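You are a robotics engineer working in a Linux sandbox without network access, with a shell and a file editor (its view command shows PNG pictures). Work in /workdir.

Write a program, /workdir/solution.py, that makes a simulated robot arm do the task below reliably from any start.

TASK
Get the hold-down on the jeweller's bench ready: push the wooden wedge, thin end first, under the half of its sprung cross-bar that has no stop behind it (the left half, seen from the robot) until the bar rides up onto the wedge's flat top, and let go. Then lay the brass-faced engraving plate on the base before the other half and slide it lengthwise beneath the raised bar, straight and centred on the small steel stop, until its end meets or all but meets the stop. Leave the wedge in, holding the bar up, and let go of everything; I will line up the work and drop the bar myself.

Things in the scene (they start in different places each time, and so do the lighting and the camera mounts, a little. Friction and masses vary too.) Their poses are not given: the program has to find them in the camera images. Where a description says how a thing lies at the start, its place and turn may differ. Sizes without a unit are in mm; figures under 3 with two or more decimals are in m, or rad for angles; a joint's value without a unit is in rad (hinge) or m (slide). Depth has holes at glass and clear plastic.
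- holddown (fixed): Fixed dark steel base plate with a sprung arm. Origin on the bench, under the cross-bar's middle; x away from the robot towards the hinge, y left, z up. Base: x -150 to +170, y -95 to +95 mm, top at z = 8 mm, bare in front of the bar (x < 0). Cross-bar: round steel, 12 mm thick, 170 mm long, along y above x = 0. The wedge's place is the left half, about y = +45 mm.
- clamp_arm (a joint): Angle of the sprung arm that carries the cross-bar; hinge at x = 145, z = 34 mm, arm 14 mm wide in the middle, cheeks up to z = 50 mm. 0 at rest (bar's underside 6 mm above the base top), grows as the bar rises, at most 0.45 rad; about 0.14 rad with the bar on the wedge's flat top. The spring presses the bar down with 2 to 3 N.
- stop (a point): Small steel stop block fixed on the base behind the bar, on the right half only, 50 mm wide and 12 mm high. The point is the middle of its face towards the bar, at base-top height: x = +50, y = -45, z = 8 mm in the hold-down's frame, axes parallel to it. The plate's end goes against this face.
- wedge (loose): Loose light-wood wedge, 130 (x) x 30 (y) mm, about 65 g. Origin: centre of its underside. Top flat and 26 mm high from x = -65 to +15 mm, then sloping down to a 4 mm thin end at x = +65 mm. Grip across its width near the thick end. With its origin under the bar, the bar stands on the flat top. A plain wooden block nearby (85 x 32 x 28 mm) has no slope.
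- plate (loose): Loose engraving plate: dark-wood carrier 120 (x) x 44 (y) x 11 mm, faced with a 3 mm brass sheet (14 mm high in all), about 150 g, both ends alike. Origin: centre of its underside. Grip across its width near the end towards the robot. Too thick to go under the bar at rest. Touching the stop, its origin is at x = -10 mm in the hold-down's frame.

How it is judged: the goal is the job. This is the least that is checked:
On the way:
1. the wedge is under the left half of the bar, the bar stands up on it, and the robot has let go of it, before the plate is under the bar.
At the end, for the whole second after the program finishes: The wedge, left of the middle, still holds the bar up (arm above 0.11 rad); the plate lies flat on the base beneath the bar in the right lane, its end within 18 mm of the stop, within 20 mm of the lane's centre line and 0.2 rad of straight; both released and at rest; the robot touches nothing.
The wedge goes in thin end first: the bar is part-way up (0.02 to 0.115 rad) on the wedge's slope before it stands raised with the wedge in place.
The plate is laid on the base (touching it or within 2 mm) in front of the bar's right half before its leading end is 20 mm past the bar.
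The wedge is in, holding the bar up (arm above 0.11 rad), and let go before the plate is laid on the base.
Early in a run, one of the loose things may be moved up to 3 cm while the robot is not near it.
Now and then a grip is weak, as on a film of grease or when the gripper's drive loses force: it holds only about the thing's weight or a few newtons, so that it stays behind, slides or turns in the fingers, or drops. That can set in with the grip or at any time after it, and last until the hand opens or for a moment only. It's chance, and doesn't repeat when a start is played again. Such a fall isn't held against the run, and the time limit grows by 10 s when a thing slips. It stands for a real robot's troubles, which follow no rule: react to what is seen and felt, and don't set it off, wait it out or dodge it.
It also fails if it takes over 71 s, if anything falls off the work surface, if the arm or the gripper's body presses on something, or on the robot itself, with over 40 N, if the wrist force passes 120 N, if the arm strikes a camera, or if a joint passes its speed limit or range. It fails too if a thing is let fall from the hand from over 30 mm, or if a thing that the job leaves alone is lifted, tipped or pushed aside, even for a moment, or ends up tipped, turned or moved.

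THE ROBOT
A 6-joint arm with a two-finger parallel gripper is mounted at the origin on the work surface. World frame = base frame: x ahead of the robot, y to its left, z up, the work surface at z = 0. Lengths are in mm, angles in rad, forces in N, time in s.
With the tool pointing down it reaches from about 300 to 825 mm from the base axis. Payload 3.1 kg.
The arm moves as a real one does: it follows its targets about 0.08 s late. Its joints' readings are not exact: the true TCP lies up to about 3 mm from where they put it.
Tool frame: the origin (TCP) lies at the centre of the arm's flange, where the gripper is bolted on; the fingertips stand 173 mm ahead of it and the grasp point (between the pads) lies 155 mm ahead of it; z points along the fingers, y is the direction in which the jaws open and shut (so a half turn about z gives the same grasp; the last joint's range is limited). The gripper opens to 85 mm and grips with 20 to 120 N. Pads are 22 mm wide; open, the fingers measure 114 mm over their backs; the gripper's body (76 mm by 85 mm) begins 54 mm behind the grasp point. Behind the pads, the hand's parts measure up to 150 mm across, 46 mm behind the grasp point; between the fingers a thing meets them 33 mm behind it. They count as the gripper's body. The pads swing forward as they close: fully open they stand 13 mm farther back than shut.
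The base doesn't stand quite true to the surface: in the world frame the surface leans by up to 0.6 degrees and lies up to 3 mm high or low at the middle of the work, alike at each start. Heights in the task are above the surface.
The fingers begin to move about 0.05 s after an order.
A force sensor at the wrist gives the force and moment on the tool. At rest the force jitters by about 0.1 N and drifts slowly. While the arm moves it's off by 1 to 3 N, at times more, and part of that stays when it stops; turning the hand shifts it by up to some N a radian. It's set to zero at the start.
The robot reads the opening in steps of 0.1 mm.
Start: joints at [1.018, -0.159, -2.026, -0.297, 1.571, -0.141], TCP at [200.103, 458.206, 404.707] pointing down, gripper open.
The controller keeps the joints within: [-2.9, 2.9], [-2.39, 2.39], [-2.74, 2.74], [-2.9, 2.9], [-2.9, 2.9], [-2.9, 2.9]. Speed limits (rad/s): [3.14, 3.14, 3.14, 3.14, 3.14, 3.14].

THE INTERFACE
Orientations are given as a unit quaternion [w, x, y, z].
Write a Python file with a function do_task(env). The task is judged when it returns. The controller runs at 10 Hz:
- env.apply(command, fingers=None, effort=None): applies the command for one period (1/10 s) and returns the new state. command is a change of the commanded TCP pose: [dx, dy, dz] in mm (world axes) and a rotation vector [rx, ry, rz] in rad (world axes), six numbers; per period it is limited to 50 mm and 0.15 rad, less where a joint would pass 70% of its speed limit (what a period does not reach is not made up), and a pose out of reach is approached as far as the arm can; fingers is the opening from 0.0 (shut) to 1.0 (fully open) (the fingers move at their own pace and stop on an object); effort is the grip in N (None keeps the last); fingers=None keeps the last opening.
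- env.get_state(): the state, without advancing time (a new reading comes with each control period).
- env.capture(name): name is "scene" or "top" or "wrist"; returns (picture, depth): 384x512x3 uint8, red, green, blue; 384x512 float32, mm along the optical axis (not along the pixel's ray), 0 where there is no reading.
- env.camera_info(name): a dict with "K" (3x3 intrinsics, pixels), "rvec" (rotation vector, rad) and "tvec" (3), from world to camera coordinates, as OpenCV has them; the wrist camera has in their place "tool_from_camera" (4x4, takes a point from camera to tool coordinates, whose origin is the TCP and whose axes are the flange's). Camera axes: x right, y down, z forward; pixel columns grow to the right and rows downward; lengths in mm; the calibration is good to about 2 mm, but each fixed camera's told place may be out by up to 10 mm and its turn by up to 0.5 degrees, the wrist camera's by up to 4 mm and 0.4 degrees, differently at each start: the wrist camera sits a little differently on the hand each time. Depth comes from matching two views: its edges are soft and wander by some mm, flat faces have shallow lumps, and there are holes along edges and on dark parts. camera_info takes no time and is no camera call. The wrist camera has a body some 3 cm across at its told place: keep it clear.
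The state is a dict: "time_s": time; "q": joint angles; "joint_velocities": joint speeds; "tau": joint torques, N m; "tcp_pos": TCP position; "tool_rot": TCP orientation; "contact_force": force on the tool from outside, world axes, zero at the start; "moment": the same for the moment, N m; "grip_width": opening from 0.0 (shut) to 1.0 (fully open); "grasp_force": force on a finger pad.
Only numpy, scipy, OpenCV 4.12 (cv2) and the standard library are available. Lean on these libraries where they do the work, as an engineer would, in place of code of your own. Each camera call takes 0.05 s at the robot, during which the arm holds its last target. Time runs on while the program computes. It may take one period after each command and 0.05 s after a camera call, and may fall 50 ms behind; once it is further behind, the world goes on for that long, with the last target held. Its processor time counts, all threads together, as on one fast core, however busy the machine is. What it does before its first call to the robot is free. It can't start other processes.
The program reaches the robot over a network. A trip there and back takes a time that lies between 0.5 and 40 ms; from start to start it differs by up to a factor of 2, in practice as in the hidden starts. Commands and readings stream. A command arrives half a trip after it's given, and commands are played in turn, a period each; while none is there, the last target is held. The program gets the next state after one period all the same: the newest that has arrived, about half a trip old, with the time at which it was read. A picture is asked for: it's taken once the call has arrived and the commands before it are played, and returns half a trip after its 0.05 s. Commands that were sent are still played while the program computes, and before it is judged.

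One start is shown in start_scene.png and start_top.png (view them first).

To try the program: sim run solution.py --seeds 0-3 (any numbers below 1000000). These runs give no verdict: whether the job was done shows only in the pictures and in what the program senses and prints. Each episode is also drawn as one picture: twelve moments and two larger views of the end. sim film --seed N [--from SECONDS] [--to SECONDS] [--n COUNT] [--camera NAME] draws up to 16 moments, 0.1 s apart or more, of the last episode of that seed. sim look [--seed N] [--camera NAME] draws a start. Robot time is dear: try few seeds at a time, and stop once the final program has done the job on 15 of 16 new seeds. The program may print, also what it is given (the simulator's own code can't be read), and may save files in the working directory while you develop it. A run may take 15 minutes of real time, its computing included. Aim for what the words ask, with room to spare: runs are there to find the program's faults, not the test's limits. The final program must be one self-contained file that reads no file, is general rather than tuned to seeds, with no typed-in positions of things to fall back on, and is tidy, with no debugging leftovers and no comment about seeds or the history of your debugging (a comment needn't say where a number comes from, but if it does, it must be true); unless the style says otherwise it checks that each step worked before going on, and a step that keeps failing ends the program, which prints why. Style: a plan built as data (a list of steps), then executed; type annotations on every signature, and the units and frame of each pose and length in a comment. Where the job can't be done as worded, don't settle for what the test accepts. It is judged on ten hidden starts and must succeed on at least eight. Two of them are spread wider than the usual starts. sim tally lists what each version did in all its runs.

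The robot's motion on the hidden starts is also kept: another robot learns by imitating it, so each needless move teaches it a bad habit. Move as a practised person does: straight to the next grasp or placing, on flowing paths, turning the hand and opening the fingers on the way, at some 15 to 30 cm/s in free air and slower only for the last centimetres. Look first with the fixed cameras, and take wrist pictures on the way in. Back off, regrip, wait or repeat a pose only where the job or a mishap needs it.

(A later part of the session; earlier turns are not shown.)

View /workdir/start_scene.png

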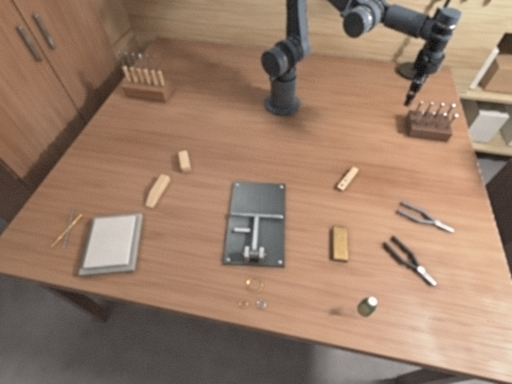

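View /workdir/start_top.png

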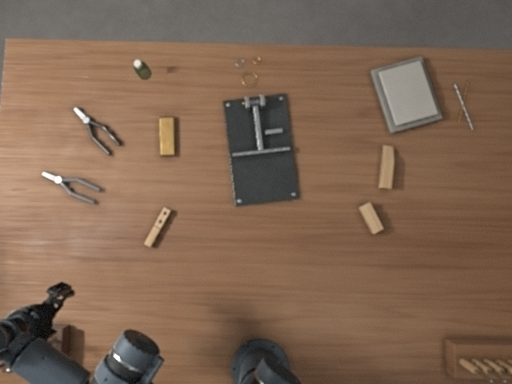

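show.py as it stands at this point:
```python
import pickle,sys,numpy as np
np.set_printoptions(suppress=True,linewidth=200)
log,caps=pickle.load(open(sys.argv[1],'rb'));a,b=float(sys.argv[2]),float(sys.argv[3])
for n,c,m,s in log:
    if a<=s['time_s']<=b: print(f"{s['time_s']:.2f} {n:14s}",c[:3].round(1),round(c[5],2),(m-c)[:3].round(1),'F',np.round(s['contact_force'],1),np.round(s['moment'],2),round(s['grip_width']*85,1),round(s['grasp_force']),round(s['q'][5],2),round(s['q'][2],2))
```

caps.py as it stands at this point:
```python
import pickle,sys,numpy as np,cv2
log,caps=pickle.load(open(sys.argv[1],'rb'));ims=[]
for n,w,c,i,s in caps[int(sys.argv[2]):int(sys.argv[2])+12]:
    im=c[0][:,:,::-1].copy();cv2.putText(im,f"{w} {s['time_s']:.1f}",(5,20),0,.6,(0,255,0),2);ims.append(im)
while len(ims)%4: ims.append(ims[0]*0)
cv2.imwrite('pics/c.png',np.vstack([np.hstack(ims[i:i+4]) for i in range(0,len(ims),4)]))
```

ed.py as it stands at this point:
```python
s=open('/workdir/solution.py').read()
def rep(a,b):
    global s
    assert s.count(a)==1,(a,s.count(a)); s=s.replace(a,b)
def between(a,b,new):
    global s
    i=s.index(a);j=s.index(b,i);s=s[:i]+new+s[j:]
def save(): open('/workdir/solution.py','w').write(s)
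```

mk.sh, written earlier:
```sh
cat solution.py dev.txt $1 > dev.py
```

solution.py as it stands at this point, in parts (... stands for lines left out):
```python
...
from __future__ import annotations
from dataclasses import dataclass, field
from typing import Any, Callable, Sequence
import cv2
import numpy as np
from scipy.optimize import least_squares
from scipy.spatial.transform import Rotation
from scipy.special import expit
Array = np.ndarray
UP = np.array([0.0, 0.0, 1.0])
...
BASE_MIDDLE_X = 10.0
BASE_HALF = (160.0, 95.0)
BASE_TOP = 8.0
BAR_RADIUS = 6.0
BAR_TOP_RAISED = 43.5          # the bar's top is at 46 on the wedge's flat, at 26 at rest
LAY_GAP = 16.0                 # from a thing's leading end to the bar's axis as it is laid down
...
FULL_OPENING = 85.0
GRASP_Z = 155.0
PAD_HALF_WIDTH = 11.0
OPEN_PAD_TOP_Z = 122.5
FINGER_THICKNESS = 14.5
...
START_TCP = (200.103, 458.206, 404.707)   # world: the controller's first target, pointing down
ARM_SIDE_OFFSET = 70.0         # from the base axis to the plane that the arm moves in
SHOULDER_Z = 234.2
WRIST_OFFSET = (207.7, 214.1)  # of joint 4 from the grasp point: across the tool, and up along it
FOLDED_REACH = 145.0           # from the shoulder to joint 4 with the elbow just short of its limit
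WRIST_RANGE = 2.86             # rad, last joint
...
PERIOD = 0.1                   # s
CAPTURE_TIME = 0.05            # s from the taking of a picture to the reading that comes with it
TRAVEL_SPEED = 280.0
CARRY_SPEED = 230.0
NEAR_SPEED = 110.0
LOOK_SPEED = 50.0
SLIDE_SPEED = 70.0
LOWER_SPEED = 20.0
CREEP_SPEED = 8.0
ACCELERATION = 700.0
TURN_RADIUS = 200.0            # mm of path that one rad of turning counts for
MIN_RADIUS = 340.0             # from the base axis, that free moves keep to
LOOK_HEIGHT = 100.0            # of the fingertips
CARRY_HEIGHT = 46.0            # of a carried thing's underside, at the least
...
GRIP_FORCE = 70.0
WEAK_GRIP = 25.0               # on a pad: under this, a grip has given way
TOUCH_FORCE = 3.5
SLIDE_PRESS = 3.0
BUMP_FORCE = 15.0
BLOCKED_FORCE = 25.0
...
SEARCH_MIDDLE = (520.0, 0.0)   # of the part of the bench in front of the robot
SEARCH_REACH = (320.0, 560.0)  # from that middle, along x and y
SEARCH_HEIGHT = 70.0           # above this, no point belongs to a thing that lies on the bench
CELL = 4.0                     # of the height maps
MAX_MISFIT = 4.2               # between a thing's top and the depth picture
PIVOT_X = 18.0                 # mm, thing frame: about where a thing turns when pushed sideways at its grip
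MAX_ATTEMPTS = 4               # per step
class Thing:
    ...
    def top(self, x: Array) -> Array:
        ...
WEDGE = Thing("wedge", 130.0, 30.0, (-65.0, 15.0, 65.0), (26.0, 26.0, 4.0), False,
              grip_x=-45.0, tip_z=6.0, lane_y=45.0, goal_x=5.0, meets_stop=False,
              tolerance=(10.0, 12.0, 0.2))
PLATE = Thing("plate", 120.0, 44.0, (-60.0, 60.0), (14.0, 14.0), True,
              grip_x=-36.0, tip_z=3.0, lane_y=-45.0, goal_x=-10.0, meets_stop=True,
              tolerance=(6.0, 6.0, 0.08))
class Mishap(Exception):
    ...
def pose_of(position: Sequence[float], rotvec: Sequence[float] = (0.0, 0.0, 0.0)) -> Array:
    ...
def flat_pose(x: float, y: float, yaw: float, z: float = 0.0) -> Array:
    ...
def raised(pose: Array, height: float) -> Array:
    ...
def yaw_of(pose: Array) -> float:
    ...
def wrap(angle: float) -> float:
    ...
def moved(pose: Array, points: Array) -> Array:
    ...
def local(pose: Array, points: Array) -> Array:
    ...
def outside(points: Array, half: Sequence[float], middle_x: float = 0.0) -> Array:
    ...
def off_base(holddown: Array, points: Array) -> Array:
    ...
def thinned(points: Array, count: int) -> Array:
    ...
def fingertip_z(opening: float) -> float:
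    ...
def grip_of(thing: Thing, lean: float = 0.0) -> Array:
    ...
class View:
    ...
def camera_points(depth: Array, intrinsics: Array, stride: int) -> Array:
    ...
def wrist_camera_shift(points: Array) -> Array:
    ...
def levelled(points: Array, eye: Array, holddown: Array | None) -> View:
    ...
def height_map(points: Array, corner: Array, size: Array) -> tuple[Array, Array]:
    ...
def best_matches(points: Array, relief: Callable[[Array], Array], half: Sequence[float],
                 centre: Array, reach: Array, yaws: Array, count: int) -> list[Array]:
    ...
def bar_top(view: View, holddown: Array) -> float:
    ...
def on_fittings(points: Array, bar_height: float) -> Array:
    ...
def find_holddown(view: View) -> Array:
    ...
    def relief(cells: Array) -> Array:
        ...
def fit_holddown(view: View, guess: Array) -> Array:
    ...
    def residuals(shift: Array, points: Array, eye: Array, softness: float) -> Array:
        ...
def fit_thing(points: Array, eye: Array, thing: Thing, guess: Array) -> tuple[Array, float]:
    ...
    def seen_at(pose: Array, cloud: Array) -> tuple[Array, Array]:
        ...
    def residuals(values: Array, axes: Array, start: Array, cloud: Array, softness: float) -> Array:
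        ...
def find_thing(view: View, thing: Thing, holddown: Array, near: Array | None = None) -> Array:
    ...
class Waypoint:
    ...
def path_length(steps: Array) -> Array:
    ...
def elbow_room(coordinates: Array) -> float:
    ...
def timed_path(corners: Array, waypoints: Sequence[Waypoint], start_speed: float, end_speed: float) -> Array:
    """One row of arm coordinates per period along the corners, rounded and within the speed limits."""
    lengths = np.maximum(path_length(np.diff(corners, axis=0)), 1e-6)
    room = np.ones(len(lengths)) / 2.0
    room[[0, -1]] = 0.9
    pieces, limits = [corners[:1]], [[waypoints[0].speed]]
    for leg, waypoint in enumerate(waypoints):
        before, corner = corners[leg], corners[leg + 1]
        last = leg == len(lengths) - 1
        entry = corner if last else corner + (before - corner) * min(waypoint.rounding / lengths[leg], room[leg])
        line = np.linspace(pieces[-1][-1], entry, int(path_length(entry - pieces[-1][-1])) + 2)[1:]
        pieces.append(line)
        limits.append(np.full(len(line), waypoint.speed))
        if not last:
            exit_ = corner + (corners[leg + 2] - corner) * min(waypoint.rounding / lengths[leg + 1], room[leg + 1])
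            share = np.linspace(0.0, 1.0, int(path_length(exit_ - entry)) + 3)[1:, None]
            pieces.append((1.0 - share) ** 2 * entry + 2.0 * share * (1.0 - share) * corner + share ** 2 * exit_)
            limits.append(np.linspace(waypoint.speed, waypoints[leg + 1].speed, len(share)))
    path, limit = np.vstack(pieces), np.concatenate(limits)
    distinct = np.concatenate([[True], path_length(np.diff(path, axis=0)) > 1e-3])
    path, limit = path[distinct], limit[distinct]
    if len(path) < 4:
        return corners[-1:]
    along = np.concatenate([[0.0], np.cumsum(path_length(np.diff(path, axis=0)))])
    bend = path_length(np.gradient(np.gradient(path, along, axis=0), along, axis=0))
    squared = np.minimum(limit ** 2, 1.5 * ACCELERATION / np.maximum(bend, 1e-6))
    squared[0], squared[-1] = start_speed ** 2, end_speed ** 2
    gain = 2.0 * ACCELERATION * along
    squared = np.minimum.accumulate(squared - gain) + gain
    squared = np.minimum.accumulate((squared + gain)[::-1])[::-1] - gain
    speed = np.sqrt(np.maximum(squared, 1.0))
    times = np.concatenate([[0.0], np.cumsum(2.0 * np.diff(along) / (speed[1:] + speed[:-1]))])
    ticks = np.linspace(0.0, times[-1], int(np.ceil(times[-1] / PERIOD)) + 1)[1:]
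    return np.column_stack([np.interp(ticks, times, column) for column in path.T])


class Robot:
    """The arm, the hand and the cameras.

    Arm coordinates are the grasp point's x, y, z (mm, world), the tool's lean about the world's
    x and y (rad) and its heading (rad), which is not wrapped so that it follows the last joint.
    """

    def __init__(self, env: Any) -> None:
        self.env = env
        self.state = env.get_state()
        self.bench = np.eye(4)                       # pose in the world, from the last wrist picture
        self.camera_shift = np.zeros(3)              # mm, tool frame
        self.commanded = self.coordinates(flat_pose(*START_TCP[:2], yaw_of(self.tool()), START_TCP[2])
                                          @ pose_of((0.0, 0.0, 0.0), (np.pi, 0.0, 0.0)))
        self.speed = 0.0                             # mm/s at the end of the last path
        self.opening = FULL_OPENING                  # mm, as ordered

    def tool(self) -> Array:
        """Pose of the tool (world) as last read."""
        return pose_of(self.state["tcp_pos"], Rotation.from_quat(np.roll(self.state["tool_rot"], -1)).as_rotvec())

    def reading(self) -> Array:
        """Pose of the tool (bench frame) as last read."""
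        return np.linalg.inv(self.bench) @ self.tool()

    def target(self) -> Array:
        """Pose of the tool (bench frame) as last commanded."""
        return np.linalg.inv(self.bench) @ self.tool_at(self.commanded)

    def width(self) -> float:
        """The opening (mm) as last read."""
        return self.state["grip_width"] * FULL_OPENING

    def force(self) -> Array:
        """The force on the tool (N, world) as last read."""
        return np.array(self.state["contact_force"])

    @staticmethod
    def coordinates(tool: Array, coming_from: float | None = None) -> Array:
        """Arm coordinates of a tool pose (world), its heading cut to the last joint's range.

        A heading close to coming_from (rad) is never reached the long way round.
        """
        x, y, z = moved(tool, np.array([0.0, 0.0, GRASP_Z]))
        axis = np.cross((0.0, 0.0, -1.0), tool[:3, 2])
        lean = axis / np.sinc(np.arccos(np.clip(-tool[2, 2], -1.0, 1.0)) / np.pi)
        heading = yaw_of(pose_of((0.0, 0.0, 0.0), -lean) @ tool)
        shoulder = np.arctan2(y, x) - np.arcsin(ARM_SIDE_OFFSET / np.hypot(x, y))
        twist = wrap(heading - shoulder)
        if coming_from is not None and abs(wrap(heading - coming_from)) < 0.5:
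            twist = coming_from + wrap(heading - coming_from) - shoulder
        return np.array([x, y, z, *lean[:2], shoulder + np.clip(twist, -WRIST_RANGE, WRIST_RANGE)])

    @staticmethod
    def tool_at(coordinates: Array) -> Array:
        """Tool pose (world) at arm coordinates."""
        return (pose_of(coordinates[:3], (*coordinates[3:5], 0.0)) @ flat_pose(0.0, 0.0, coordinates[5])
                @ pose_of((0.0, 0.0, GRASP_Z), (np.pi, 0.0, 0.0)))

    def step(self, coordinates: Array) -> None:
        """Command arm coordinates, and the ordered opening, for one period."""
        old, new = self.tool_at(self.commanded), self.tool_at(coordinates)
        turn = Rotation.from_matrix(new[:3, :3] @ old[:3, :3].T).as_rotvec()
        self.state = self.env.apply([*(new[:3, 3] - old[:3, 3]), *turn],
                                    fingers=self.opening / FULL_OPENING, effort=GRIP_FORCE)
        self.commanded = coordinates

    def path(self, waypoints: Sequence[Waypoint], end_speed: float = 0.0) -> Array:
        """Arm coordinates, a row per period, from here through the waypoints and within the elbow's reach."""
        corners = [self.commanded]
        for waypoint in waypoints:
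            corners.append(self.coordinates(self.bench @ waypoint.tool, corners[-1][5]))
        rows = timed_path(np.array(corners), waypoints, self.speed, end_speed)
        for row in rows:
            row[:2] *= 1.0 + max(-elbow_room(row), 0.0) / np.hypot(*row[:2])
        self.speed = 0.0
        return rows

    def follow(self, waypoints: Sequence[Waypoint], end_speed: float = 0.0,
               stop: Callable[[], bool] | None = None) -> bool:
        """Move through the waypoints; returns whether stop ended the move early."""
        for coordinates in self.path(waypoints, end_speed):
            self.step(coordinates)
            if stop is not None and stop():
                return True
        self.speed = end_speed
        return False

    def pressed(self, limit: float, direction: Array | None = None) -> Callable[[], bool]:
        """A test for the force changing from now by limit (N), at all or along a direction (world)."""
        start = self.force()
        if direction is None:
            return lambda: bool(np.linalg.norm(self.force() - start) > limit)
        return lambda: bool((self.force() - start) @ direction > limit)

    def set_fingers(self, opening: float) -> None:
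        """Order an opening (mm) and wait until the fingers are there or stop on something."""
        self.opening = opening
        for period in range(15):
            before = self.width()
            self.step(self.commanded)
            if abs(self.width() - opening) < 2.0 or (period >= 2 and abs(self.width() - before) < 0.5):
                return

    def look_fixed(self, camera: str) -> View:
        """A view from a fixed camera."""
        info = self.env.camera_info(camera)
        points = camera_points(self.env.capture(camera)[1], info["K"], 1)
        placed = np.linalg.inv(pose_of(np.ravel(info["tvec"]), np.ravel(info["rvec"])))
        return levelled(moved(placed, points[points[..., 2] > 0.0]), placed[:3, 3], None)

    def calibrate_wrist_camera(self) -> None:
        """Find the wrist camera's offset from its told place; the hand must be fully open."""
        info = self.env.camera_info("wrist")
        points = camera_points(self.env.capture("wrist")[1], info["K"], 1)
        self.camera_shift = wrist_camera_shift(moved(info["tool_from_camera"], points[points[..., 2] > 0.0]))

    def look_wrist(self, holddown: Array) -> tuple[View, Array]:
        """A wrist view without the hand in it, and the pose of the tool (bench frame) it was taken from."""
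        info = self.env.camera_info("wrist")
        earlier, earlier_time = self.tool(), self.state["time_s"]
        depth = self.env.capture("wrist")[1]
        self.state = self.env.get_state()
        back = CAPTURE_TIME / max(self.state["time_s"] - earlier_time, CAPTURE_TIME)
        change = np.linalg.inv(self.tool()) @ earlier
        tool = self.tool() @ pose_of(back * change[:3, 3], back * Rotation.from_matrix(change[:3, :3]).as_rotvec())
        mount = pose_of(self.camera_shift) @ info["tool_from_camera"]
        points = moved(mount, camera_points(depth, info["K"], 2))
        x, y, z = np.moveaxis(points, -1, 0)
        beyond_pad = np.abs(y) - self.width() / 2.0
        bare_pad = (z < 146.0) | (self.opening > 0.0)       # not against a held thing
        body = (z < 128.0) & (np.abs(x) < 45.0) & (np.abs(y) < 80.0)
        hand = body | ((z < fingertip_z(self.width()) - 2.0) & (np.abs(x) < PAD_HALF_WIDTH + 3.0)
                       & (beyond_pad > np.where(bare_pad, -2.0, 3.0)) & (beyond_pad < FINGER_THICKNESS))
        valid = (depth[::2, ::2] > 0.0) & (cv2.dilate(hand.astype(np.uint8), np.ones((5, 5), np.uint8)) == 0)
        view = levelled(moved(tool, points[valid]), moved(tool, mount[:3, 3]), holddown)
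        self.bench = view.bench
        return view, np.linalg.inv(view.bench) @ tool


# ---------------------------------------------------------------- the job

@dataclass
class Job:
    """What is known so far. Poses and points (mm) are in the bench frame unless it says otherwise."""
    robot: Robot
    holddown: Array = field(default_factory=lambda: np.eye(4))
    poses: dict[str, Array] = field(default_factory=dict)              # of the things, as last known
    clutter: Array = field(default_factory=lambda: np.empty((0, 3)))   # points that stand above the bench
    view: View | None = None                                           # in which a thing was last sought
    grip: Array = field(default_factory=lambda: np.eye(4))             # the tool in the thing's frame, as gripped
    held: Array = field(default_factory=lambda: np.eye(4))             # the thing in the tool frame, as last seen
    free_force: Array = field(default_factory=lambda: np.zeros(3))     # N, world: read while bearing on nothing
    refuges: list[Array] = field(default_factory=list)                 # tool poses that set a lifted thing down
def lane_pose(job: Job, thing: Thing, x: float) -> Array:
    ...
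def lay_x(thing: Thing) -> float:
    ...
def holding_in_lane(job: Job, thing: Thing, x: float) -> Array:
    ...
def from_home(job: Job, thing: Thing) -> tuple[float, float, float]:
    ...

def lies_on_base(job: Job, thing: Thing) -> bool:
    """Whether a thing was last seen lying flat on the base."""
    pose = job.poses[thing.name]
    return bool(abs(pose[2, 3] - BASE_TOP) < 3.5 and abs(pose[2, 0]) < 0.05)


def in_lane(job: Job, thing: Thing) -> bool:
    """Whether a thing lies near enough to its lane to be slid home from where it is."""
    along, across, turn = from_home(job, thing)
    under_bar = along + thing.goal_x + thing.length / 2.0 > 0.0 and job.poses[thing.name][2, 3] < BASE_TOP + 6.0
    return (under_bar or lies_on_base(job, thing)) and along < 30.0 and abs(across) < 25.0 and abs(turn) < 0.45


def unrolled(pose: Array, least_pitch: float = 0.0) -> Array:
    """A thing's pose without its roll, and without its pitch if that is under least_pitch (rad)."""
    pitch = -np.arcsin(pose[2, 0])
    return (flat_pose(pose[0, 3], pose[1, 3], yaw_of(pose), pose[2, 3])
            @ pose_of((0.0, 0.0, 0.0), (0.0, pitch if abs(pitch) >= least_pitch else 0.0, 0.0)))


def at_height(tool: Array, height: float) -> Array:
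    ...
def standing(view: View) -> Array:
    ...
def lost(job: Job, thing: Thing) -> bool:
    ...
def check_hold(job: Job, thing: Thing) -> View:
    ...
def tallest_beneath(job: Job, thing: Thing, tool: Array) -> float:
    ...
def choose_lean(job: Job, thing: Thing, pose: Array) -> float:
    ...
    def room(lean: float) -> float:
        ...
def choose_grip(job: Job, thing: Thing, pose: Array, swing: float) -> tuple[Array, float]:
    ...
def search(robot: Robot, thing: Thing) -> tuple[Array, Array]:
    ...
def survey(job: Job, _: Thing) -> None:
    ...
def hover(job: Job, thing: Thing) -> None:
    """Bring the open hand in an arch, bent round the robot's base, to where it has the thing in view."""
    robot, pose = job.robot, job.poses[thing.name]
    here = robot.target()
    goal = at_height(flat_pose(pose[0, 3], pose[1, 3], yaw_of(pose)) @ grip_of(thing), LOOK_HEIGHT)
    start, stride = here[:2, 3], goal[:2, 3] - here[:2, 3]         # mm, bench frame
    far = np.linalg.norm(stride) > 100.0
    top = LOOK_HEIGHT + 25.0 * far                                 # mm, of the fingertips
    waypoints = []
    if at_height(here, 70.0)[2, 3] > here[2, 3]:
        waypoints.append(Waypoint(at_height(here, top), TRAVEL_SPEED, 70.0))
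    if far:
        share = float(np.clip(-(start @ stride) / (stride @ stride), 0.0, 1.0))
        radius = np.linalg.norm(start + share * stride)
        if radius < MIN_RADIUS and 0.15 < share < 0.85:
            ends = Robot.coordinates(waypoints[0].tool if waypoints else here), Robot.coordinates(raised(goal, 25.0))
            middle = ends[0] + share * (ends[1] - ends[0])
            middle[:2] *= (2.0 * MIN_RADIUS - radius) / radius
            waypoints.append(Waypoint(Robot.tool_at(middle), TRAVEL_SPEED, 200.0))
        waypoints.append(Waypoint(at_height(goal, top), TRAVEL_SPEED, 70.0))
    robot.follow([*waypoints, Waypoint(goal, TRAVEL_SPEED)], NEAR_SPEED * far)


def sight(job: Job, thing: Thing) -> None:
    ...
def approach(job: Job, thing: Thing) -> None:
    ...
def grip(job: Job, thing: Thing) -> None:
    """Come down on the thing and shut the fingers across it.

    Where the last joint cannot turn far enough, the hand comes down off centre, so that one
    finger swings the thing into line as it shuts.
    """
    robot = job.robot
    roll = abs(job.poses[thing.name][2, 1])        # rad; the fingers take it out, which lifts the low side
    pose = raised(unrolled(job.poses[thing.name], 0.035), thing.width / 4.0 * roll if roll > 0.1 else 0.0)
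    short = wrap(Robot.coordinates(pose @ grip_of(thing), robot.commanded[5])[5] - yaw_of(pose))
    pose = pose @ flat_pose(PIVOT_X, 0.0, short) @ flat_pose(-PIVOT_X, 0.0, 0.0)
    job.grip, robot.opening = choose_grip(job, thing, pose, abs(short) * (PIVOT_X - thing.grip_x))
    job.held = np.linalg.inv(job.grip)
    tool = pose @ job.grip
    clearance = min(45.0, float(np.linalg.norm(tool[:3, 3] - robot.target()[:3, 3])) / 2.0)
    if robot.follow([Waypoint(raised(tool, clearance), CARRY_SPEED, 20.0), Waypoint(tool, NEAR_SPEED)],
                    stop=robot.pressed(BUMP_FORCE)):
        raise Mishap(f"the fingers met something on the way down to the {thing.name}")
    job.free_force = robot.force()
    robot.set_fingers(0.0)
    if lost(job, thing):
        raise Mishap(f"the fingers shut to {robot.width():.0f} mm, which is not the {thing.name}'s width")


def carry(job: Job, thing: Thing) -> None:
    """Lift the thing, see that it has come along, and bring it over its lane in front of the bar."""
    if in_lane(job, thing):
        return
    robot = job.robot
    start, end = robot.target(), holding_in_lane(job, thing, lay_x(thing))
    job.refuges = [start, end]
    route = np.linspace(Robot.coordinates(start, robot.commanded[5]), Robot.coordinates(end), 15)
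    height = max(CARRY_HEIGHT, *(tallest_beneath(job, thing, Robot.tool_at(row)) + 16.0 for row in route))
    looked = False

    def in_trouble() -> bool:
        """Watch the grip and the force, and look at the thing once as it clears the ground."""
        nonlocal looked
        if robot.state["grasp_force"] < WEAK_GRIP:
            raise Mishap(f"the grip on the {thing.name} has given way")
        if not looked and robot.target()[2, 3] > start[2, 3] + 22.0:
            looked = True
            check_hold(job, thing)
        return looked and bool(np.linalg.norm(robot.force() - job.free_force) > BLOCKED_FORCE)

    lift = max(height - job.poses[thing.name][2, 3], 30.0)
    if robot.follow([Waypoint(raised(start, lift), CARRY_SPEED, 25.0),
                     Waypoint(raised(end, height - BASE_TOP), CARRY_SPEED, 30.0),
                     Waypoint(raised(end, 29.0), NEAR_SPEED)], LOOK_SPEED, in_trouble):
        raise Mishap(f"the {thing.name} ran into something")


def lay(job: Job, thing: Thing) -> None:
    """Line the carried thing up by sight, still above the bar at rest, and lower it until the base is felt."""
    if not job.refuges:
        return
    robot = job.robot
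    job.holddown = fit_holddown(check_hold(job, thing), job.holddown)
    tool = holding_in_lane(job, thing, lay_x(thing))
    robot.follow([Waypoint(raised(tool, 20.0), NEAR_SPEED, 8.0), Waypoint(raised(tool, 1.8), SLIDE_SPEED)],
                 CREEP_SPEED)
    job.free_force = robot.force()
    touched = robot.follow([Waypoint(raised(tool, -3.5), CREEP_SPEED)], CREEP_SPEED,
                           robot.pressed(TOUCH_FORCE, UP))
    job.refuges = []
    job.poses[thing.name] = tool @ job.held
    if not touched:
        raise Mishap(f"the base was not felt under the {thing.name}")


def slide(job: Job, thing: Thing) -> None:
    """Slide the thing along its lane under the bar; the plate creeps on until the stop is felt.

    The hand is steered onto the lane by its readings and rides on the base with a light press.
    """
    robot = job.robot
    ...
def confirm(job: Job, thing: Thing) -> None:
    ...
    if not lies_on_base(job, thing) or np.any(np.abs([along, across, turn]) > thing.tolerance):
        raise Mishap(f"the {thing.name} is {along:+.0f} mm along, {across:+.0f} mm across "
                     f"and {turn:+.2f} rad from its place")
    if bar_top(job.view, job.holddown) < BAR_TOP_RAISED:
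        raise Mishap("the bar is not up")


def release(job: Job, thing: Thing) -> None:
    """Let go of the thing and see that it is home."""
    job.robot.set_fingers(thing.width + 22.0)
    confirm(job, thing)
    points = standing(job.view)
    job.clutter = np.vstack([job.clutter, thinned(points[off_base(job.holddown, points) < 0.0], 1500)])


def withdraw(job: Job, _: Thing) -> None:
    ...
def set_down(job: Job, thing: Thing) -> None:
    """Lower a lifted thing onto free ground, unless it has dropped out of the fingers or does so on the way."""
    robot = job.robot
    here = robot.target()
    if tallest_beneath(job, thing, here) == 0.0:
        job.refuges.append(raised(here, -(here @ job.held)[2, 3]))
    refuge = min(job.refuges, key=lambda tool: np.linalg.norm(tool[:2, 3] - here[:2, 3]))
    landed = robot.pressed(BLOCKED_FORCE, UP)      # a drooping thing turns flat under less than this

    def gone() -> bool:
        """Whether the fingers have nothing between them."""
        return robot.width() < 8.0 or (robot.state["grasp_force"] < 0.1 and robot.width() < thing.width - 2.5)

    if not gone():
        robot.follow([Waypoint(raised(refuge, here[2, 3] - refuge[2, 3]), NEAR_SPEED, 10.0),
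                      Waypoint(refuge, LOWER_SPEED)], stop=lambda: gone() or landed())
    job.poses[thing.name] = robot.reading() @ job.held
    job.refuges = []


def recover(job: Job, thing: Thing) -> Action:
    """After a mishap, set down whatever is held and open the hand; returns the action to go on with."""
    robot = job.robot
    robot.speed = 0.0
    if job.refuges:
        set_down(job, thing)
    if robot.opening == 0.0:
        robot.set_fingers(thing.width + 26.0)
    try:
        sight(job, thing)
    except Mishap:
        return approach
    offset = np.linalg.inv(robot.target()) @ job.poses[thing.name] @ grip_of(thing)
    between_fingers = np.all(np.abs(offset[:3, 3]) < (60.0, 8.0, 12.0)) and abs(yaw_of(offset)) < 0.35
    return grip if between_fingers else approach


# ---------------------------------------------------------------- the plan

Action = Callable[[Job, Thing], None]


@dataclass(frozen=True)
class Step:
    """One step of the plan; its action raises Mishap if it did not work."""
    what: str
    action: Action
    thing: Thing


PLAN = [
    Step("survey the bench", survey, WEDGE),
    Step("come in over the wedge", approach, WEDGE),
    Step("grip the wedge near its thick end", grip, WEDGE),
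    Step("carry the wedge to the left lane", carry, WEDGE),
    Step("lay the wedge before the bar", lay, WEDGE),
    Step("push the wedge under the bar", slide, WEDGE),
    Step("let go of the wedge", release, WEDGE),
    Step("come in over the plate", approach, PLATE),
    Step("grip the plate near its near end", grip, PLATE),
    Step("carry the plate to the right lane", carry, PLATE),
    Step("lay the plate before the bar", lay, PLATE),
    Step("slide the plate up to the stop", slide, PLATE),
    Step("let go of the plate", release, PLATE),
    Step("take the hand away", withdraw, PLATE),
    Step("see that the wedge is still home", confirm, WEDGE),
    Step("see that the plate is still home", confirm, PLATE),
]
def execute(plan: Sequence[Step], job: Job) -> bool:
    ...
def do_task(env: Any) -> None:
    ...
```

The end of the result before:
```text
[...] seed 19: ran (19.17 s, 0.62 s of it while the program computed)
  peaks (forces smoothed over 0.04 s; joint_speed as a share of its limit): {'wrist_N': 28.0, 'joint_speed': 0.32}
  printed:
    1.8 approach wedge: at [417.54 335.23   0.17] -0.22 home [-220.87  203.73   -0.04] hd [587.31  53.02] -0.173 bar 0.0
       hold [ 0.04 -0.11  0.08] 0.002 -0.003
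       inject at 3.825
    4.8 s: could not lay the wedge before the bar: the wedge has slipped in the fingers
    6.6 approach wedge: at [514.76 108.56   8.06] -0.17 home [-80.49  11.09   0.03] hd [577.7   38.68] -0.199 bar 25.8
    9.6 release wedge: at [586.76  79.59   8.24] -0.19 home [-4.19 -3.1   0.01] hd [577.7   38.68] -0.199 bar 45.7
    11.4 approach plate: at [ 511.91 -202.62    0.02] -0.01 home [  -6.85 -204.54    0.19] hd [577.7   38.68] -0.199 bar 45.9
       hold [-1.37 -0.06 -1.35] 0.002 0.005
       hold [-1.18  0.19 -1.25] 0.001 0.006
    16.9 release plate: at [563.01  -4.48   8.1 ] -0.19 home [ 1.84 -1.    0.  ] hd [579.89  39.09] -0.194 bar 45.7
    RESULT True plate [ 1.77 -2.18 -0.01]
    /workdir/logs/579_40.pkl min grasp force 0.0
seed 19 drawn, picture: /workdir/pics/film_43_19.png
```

```bash
cd /workdir; python3 show.py logs/521_-46.pkl 12.8 17.2 | cut -c1-130; python3 caps.py logs/521_-46.pkl 6; sim film --seed 18 --from 13.4 --to 15.2 --n 16 --camera wrist
```

View /workdir/pics/c.png

```text
12.85 carry plate    [390.4 316.6  42.9] 0.43 [ -2.2  -1.9 -17.3] F [ 1.7 -1.2 -2.8] [-0.03  0.06 -0.03] 41.6 72 0.12 -2.27
13.02 carry plate    [390.6 315.1  61.3] 0.43 [ -5.1  -1.4 -20. ] F [-1.8 -0.4 -5.5] [-0.1   0.19 -0.03] 41.6 72 0.12 -2.28
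13.12 carry plate    [390.9 306.4  71.7] 0.41 [ -5.    6.8 -13.5] F [ 0.   1.1 -0.6] [-0.    0.04 -0.04] 41.6 72 0.12 -2.27
13.22 carry plate    [391.5 289.4  75. ] 0.38 [-5.1 19.2 -4.1] F [0.9 4.3 0.8] [ 0.27  0.13 -0.  ] 41.6 72 0.12 -2.28
13.32 carry plate    [392.2 267.1  75.4] 0.35 [-4.3 22.1 -1.9] F [ 2.6  1.1 -0.6] [ 0.03  0.02 -0.03] 41.6 72 0.11 -2.31
13.42 carry plate    [393.  244.7  75.7] 0.31 [-5.2 22.4 -2.8] F [ 1.7  1.7 -1.5] [ 0.01  0.05 -0.03] 43.6 70 0.11 -2.35
13.52 carry plate    [393.7 222.2  76.1] 0.28 [-5.4 22.2 -3.2] F [ 2.2  0.3 -1.2] [-0.01 -0.06 -0.05] 43.7 70 0.1 -2.39
13.62 carry plate    [394.5 199.7  76.4] 0.24 [-5.1 22.7 -3. ] F [0.6 2.1 0.3] [ 0.13  0.05 -0.02] 43.7 70 0.09 -2.42
13.72 carry plate    [395.2 177.2  76.8] 0.2 [-4.7 22.7 -2.8] F [-1.   0.6  0.3] [ 0.05  0.   -0.03] 41.4 70 0.07 -2.45
13.82 carry plate    [396.  154.7  77.1] 0.17 [-4.4 22.9 -2.7] F [ 0.8  0.1 -1.5] [ 0.03  0.01 -0.02] 41.4 70 0.06 -2.47
13.92 carry plate    [396.8 132.2  77.5] 0.13 [-4.  22.9 -2.6] F [ 1.8  2.  -1.8] [ 0.    0.05 -0.05] 41.4 71 0.04 -2.5
14.02 carry plate    [397.5 109.7  77.8] 0.1 [-3.5 23.  -2.3] F [ 1.5  0.7 -0.9] [-0.01  0.03 -0.04] 41.4 71 0.03 -2.52
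14.12 carry plate    [398.3  87.2  78.2] 0.06 [-2.8 23.2 -1.9] F [ 1.8 -0.8 -0.6] [-0.01  0.04 -0.05] 41.4 71 0.01 -2.54
14.22 carry plate    [399.   64.7  78.5] 0.02 [-2.1 23.3 -1.5] F [ 1.4 -0.3 -1.4] [ 0.01  0.04 -0.05] 41.4 71 -0.01 -2.55
14.32 carry plate    [399.8  42.2  78.9] -0.01 [-1.2 27.9 -0.4] F [-0.3 24.5  4.7] [ 2.49 -0.14 -0.07] 41.4 71 -0.03 -2.56
14.42 carry plate    [400.5  19.7  79.3] -0.05 [ 0.2 18.8  0.2] F [0.1 0.6 3.1] [ 0.06 -0.15  0.03] 41.4 72 -0.05 -2.56
14.52 carry plate    [401.3  -2.7  79.6] -0.08 [ 0.1 24.1  0.2] F [1.1 0.7 4.4] [ 0.36 -0.12  0.06] 41.4 72 -0.07 -2.57
14.62 carry plate    [402.1 -25.2  80. ] -0.12 [-0.  23.3 -0.1] F [0.  2.9 2.2] [ 0.33 -0.2   0.06] 41.4 72 -0.09 -2.57
14.72 carry plate    [402.8 -47.4  80. ] -0.16 [-1.4 23.9 -0.4] F [ 0.  -0.3  2. ] [ 0.24 -0.31  0.02] 41.4 72 -0.11 -2.57
14.82 carry plate    [403.3 -63.3  74.7] -0.18 [-1.8 19.9  3. ] F [-0.1  3.   6.7] [ 0.46 -0.28  0.09] 41.4 72 -0.13 -2.56
14.92 carry plate    [403.5 -70.1  63.7] -0.19 [-0.  12.3  9.2] F [0.8 1.  9.7] [ 0.28 -0.37  0.06] 41.4 73 -0.14 -2.56
15.02 carry plate    [403.5 -70.8  55.5] -0.19 [1.2 5.9 8.6] F [-2.2  1.6  8.5] [ 0.2  -0.25  0.06] 41.4 75 -0.14 -2.56
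15.18 lay plate      [403.7 -71.1  52.6] -0.19 [1.9 3.1 5. ] F [-0.6  1.3 10.5] [ 0.08 -0.29 -0.  ] 41.4 76 -0.14 -2.56
15.28 lay plate      [403.7 -71.2  48.2] -0.19 [1.5 2.9 5.9] F [ 1.9 -0.1  5.8] [-0.33 -0.92 -0.13] 41.4 77 -0.14 -2.56
15.38 lay plate      [403.6 -71.3  45.6] -0.19 [1.9 2.5 5. ] F [-0.8  0.2  8.4] [ 0.03 -0.18 -0.01] 41.4 77 -0.15 -2.56
15.47 lay plate      [403.6 -71.3  43.7] -0.19 [2.5 2.3 4.8] F [-1.9  1.4 10.3] [-0.02 -0.3  -0.03] 41.4 78 -0.15 -2.56
15.57 lay plate      [403.6 -71.3  41.8] -0.19 [2.6 2.4 4.7] F [2. 1. 7.] [-0.11 -0.79 -0.02] 41.4 78 -0.15 -2.56
15.68 lay plate      [403.6 -71.3  39.8] -0.19 [2.5 2.3 4.7] F [0.1 0.9 8.1] [-0.17 -0.43 -0.13] 41.4 78 -0.14 -2.56
15.78 lay plate      [403.6 -71.3  37.9] -0.19 [2.3 2.5 4.5] F [-1.3  1.9  8.7] [ 0.   -0.31 -0.02] 41.4 78 -0.15 -2.56
15.88 lay plate      [403.6 -71.4  36. ] -0.19 [2.5 2.4 4.6] F [0.7 1.7 7.8] [ 0.12 -0.65  0.08] 41.4 79 -0.15 -2.56
15.97 lay plate      [403.6 -71.4  34.1] -0.19 [2.4 2.5 4.5] F [-1.8  1.5  9.7] [-0.03 -0.35 -0.03] 41.4 79 -0.15 -2.56
16.07 lay plate      [403.5 -71.4  32.2] -0.19 [2.5 2.5 4.5] F [-0.8  1.8  8.1] [-0.01 -0.34 -0.04] 41.4 79 -0.15 -2.56
16.18 lay plate      [403.5 -71.4  30.3] -0.19 [2.5 2.5 4.6] F [1.8 0.5 6.7] [-0.27 -0.87 -0.12] 41.4 79 -0.15 -2.56
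16.27 lay plate      [403.5 -71.4  28.4] -0.19 [2.5 2.5 4.4] F [-0.8  1.8  8.8] [ 0.01 -0.36 -0.02] 41.4 79 -0.15 -2.56
16.38 lay plate      [403.5 -71.4  26.4] -0.19 [2.5 2.5 4.5] F [0.7 1.  7.1] [ 0.03 -0.49  0.01] 41.4 79 -0.15 -2.56
16.48 lay plate      [403.5 -71.5  24.5] -0.19 [2.5 2.5 4.5] F [-1.3  1.7  8.5] [-0.   -0.38 -0.02] 41.4 80 -0.15 -2.56
16.57 lay plate      [403.5 -71.5  23.5] -0.19 [2.6 2.4 3.9] F [1.6 0.1 6.2] [-0.06 -0.77  0.03] 41.4 79 -0.15 -2.56
16.68 lay plate      [403.5 -71.5  23.5] -0.19 [1.6 2.5 2. ] F [1.6 0.6 0.2] [ 0.01 -0.01 -0.06] 46.1 0 -0.15 -2.57
16.77 lay plate      [403.5 -71.5  23.5] -0.19 [0.4 2.3 0.7] F [ 2.   0.2 -0.5] [-0.   -0.01 -0.05] 60.6 0 -0.15 -2.57
16.88 lay plate      [403.5 -71.5  23.5] -0.19 [0.1 1.6 0.3] F [ 1.9  0.4 -0.1] [ 0.01 -0.01 -0.06] 69.9 0 -0.15 -2.57
17.10 grip plate     [405.8 -71.1  24.6] -0.19 [-2.4  0.1 -1.1] F [1.8 0.6 0.1] [ 0.02 -0.01 -0.07] 70.0 0 -0.15 -2.57
17.20 grip plate     [411.  -70.3  25.6] -0.19 [-6.4 -1.  -2. ] F [ 1.   1.  -0.2] [ 0.01  0.04 -0.07] 70.0 0 -0.15 -2.56
picture: /workdir/pics/part_1_18.png
```

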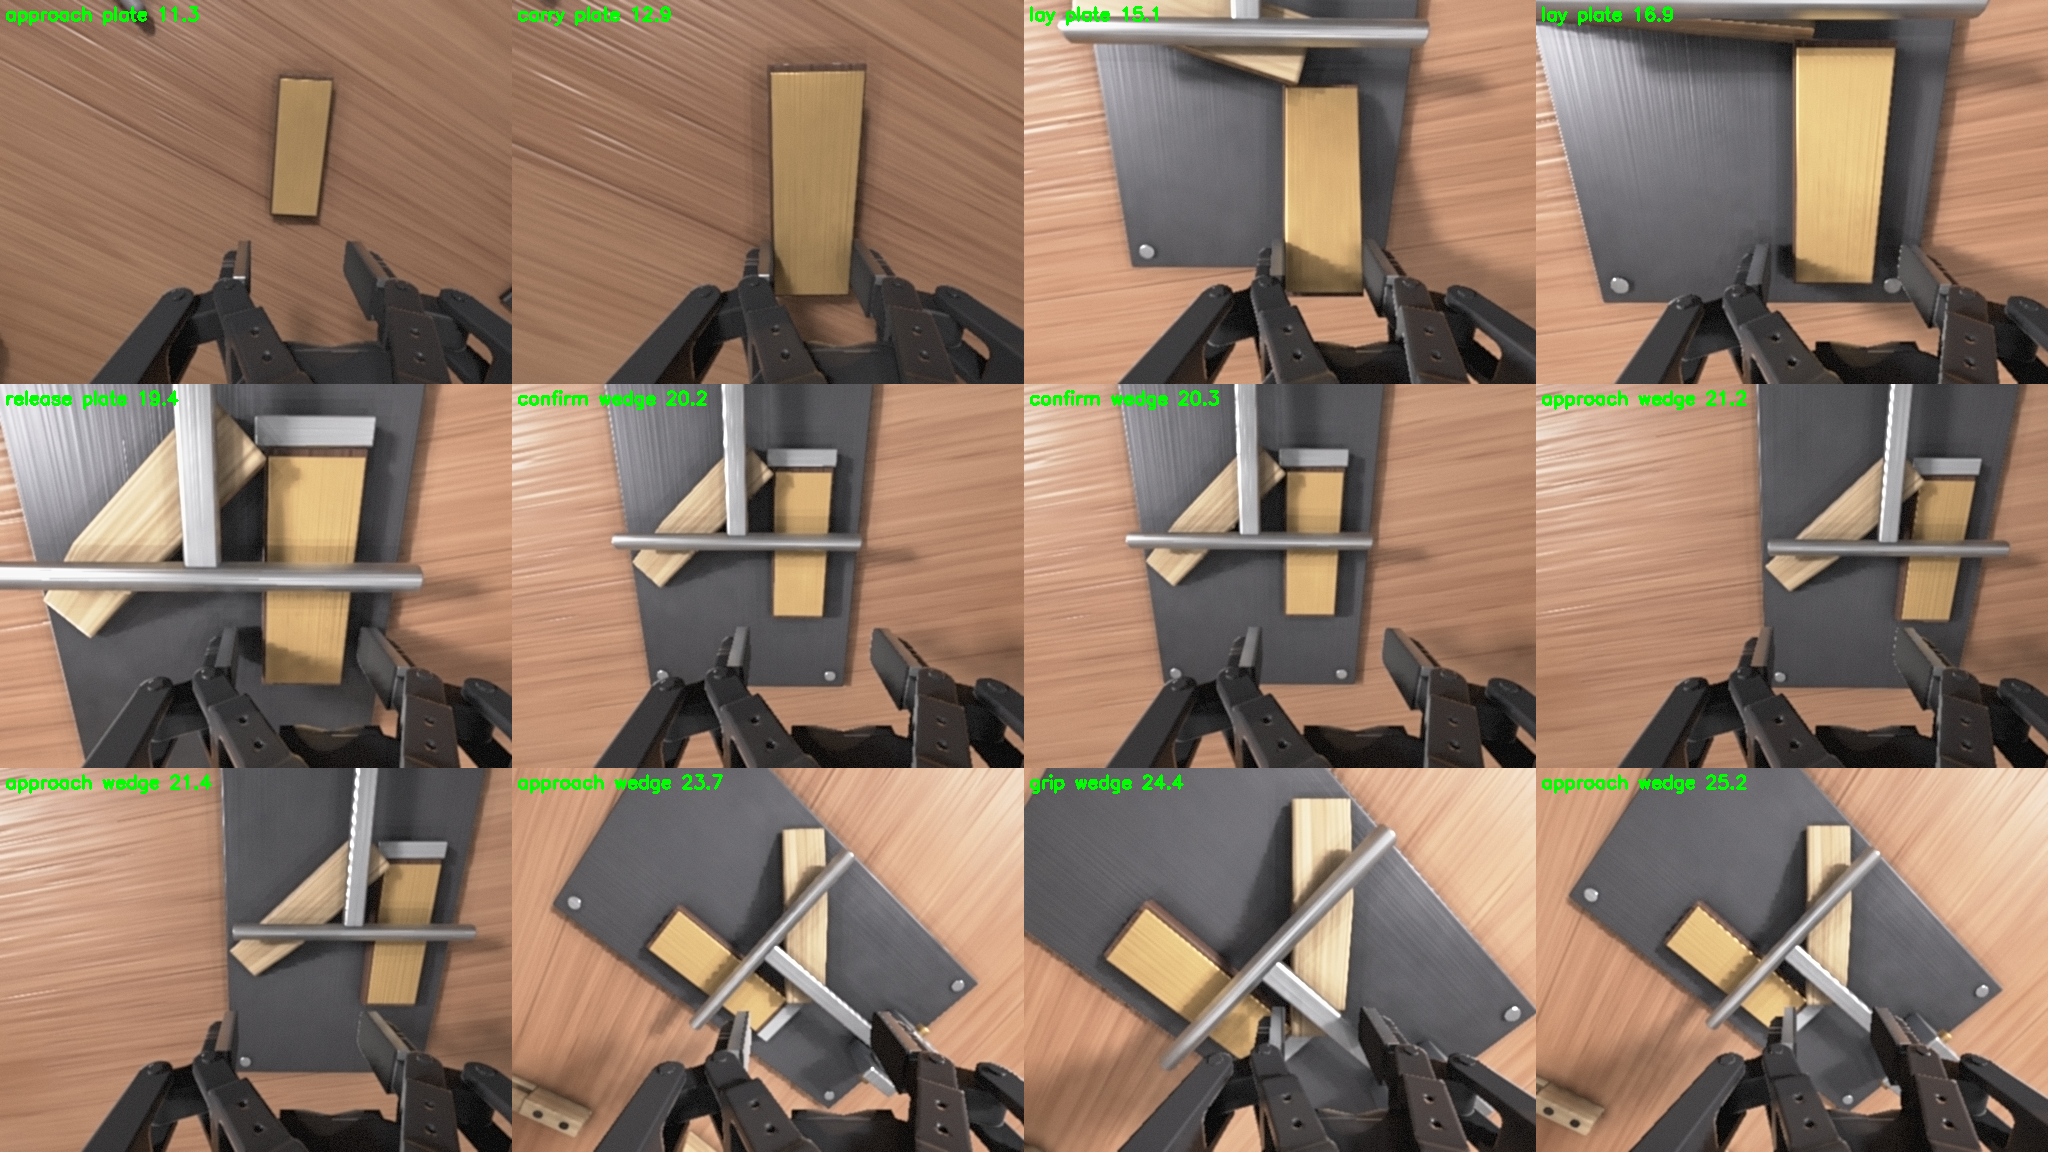

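```bash
cd /workdir; python3 - <<'E'
from ed import *
import ed
between("def carry(","def lay(",'''def carry(job: Job, thing: Thing) -> None:
    """Lift the thing and bring it over its lane in front of the bar, watching that it stays put in the hand."""
    if in_lane(job, thing):
        return
    robot = job.robot
    start, end = robot.target(), holding_in_lane(job, thing, lay_x(thing))
    route = [Robot.tool_at(row) for row in
             np.linspace(Robot.coordinates(start, robot.commanded[5]), Robot.coordinates(end), 21)]
    beneath = [tallest_beneath(job, thing, tool) for tool in route]
    height = max(CARRY_HEIGHT, max(beneath) + 16.0)        # mm, of the thing's underside
    free = [raised(tool, -(tool @ job.held)[2, 3]) for tool, tallest in zip(route, beneath) if tallest == 0.0]
    crosses_wedge = thing is PLATE and from_home(job, thing)[1] > WEDGE.lane_y - PLATE.lane_y

    def to_go(tool: Array) -> float:
        """Level distance (mm) from a tool pose (bench frame) to the end of the route."""
        return float(np.linalg.norm(tool[:2, 3] - end[:2, 3]))

    # The thing is looked at as it clears the ground, before it passes over the wedge, which
    # it would sweep aside if it drooped, and whenever the opening changes.
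    look_at = to_go(free[-1]) + 15.0 if crosses_wedge and free else 0.0     # mm to go
    seen_width: float | None = None                                         # mm
    job.refuge = start

    def in_trouble() -> bool:
        """Keep the refuge up to date, check the hold, and tell whether the thing has met something."""
        nonlocal look_at, seen_width
        here = robot.target()
        passed = [tool for tool in free[1:] if to_go(tool) > to_go(here) - 5.0]
        job.refuge = end if to_go(here) < min(45.0, to_go(start) / 2.0) else [start, *passed][-1]
        if robot.state["grasp_force"] < WEAK_GRIP:
            raise Mishap(f"the grip on the {thing.name} has given way")
        if seen_width is None and here[2, 3] < start[2, 3] + 22.0:
            return False
        if seen_width is None or abs(robot.width() - seen_width) > 0.15 or to_go(here) < look_at:
            look_at = look_at if to_go(here) > look_at else 0.0
            seen_width = robot.width()
            check_hold(job, thing)
        return bool(np.linalg.norm(robot.force() - job.free_force) > BLOCKED_FORCE)

    lift = max(height - job.poses[thing.name][2, 3], 30.0)
    if robot.follow([Waypoint(raised(start, lift), CARRY_SPEED, 25.0),
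                     Waypoint(raised(end, height - BASE_TOP), CARRY_SPEED, 30.0),
                     Waypoint(raised(end, 29.0), NEAR_SPEED)], LOOK_SPEED, in_trouble):
        raise Mishap(f"the {thing.name} ran into something")


''')
rep("    refuges: list[Array] = field(default_factory=list)                 # tool poses that set a lifted thing down","    refuge: Array | None = None                                        # tool pose that sets a lifted thing down")
rep("    if not job.refuges:\n","    if job.refuge is None:\n")
rep("    if job.refuges:\n","    if job.refuge is not None:\n")
ed.s=ed.s.replace("job.refuges = []","job.refuge = None")
between("    here = robot.target()\n    if tallest_beneath(job, thing, here)","    landed =","    here, refuge = robot.target(), job.refuge\n")
rep('''Lower a lifted thing onto free ground,''','''Lower a lifted thing at its refuge,''')
between("def in_lane","def unrolled",'''def under_bar(job: Job, thing: Thing) -> bool:
    """Whether some of a thing was last seen lying beneath the bar."""
    spine = np.outer(np.linspace(-0.5, 0.5, 15), (thing.length, 0.0, 0.0))
    spine = local(job.holddown, moved(job.poses[thing.name], spine))
    return bool(np.any((outside(spine, (BAR_RADIUS, 85.0)) < 0.0) & (spine[:, 2] < BASE_TOP + 6.0)))


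def in_lane(job: Job, thing: Thing) -> bool:
    """Whether a thing lies near enough to its lane to be slid home from where it is."""
    along, across, turn = from_home(job, thing)
    if under_bar(job, thing):
        return along < 30.0 and abs(across) < 35.0 and abs(turn) < 0.7
    return lies_on_base(job, thing) and along < 0.0 and abs(across) < 25.0 and abs(turn) < 0.45


''')
rep('''    robot = job.robot
    roll =''','''    if under_bar(job, thing) and not in_lane(job, thing):
        raise Mishap(f"the {thing.name} lies askew under the bar, where the fingers cannot free it")
    robot = job.robot
    roll =''')
rep('''def release(''','''def confirm_prop(job: Job, thing: Thing) -> None:
    """See that the wedge, even if it has been nudged, holds the bar up on the left."""
    sight(job, thing)
    if not under_bar(job, thing) or from_home(job, thing)[1] < -25.0:
        raise Mishap(f"the {thing.name} is no longer under the bar's left half")
    if bar_top(job.view, job.holddown) < BAR_TOP_RAISED:
        raise Mishap("the bar is not up")


def release(''')
rep('Step("see that the wedge is still home", confirm, WEDGE)','Step("see that the wedge still holds the bar up", confirm_prop, WEDGE)')
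save()
E
sed -i 's/(survey,approach,release,confirm,lay)/(survey,approach,release,confirm,confirm_prop,lay)/' dev.txt
sh mk.sh inj.txt
t(){ echo "$2" > scen.txt; echo "== $2"; sim run dev.py --seeds $1-$1 | grep -v "survey\|lay [wp].*: at\|1 run"; }
t 18 "('carry plate',7,43.7,3)"; t 3 "('carry plate',9,43.75,99)"
```

```text
== ('carry plate',7,43.7,3)
seed 18: ran (24.81 s, 0.38 s of it while the program computed)
  peaks (forces smoothed over 0.04 s; joint_speed as a share of its limit): {'wrist_N': 25.7, 'joint_speed': 0.37}
  printed:
    2.6 approach wedge: at [607.12 322.42   0.31] 2.31 home [ 13.18 325.76   2.47] hd [527.69 -40.19] -0.167 bar 23.7
       hold [ 0.77 -0.68 -0.9 ] 0.006 -0.002
       hold [ 0.8  -0.41 -0.72] 0.011 -0.003
    9.3 release wedge: at [533.49  -6.17   8.31] -0.21 home [-1.66 -0.73 -0.01] hd [521.76 -48.99] -0.192 bar 45.6
    11.2 approach plate: at [422.88 330.91   0.11] 0.43 home [-159.55  399.06    0.63] hd [521.76 -48.99] -0.192 bar 0.0
       hold [-0.57  0.4  -2.02] 0.027 0.006
       inject at 13.1917
       hold [-1.    0.82 -2.39] 0.029 0.029
    13.7 s: could not carry the plate to the right lane: the plate has slipped in the fingers
       hold [ 1.07 -0.27  0.49] 0.009 -0.001
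       hold [ 1.1  -0.37  0.55] 0.007 -0.001
       hold [ 0.75 -0.21  0.53] -0.001 -0.001
    22.5 release plate: at [507.74 -90.57   8.07] -0.19 home [ 2.41  0.11 -0.  ] hd [523.48 -47.85] -0.186 bar 45.8
    23.4 confirm_prop wedge: at [535.17  -5.71   8.16] -0.21 home [-1.09 -2.41 -0.02] hd [523.41 -46.84] -0.187 bar 45.8
    RESULT True plate [ 0.86 -0.83  0.  ]
    /workdir/logs/523_-46.pkl min grasp force 0.0
seed 18 drawn, picture: /workdir/pics/film_44_18.png
== ('carry plate',9,43.75,99)
seed 3: ran (24.97 s, 0.63 s of it while the program computed)
  peaks (forces smoothed over 0.04 s; joint_speed as a share of its limit): {'wrist_N': 17.3, 'joint_speed': 0.31}
  printed:
    2.4 approach wedge: at [583.2  336.97   0.2 ] 1.21 home [ 78.65 243.68   1.18] hd [508.41  45.88] 0.031 bar 0.0
       hold [ 0.74 -0.43 -0.85] 0.018 -0.001
       hold [ 0.97 -0.54 -0.78] 0.011 0.001
    8.2 release wedge: at [508.16  92.55   8.2 ] 0.01 home [-1.48 -1.09 -0.  ] hd [505.2   48.59] 0.013 bar 45.6
    10.0 approach plate: at [449.41 355.23  -0.01] 0.01 home [-41.9  352.31  -0.01] hd [505.2   48.59] 0.013 bar 0.0
       hold [-0.97  0.36 -1.51] -0.018 0.003
       inject at 12.1917
       hold [-0.7  -0.29 -1.  ] 0.004 0.007
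    12.9 s: could not carry the plate to the right lane: the plate has slipped in the fingers
       hold [ 0.56  0.31 -0.47] 0.011 0.003
       hold [ 0.33  0.35 -0.39] 0.009 0.002
       hold [ 0.54  0.53 -0.42] 0.009 0.003
    22.6 release plate: at [499.65   4.82   8.05] 0.02 home [2.14 0.24 0.  ] hd [506.66  49.72] 0.019 bar 45.7
    23.5 confirm_prop wedge: at [509.03  93.9    8.17] 0.06 home [-0.62 -1.88  0.05] hd [505.26  50.73] 0.014 bar 45.8
    RESULT True plate [ 1.43 -0.51 -0.  ]
    /workdir/logs/505_50.pkl min grasp force 0.0
seed 3 drawn, picture: /workdir/pics/film_45_3.png
```

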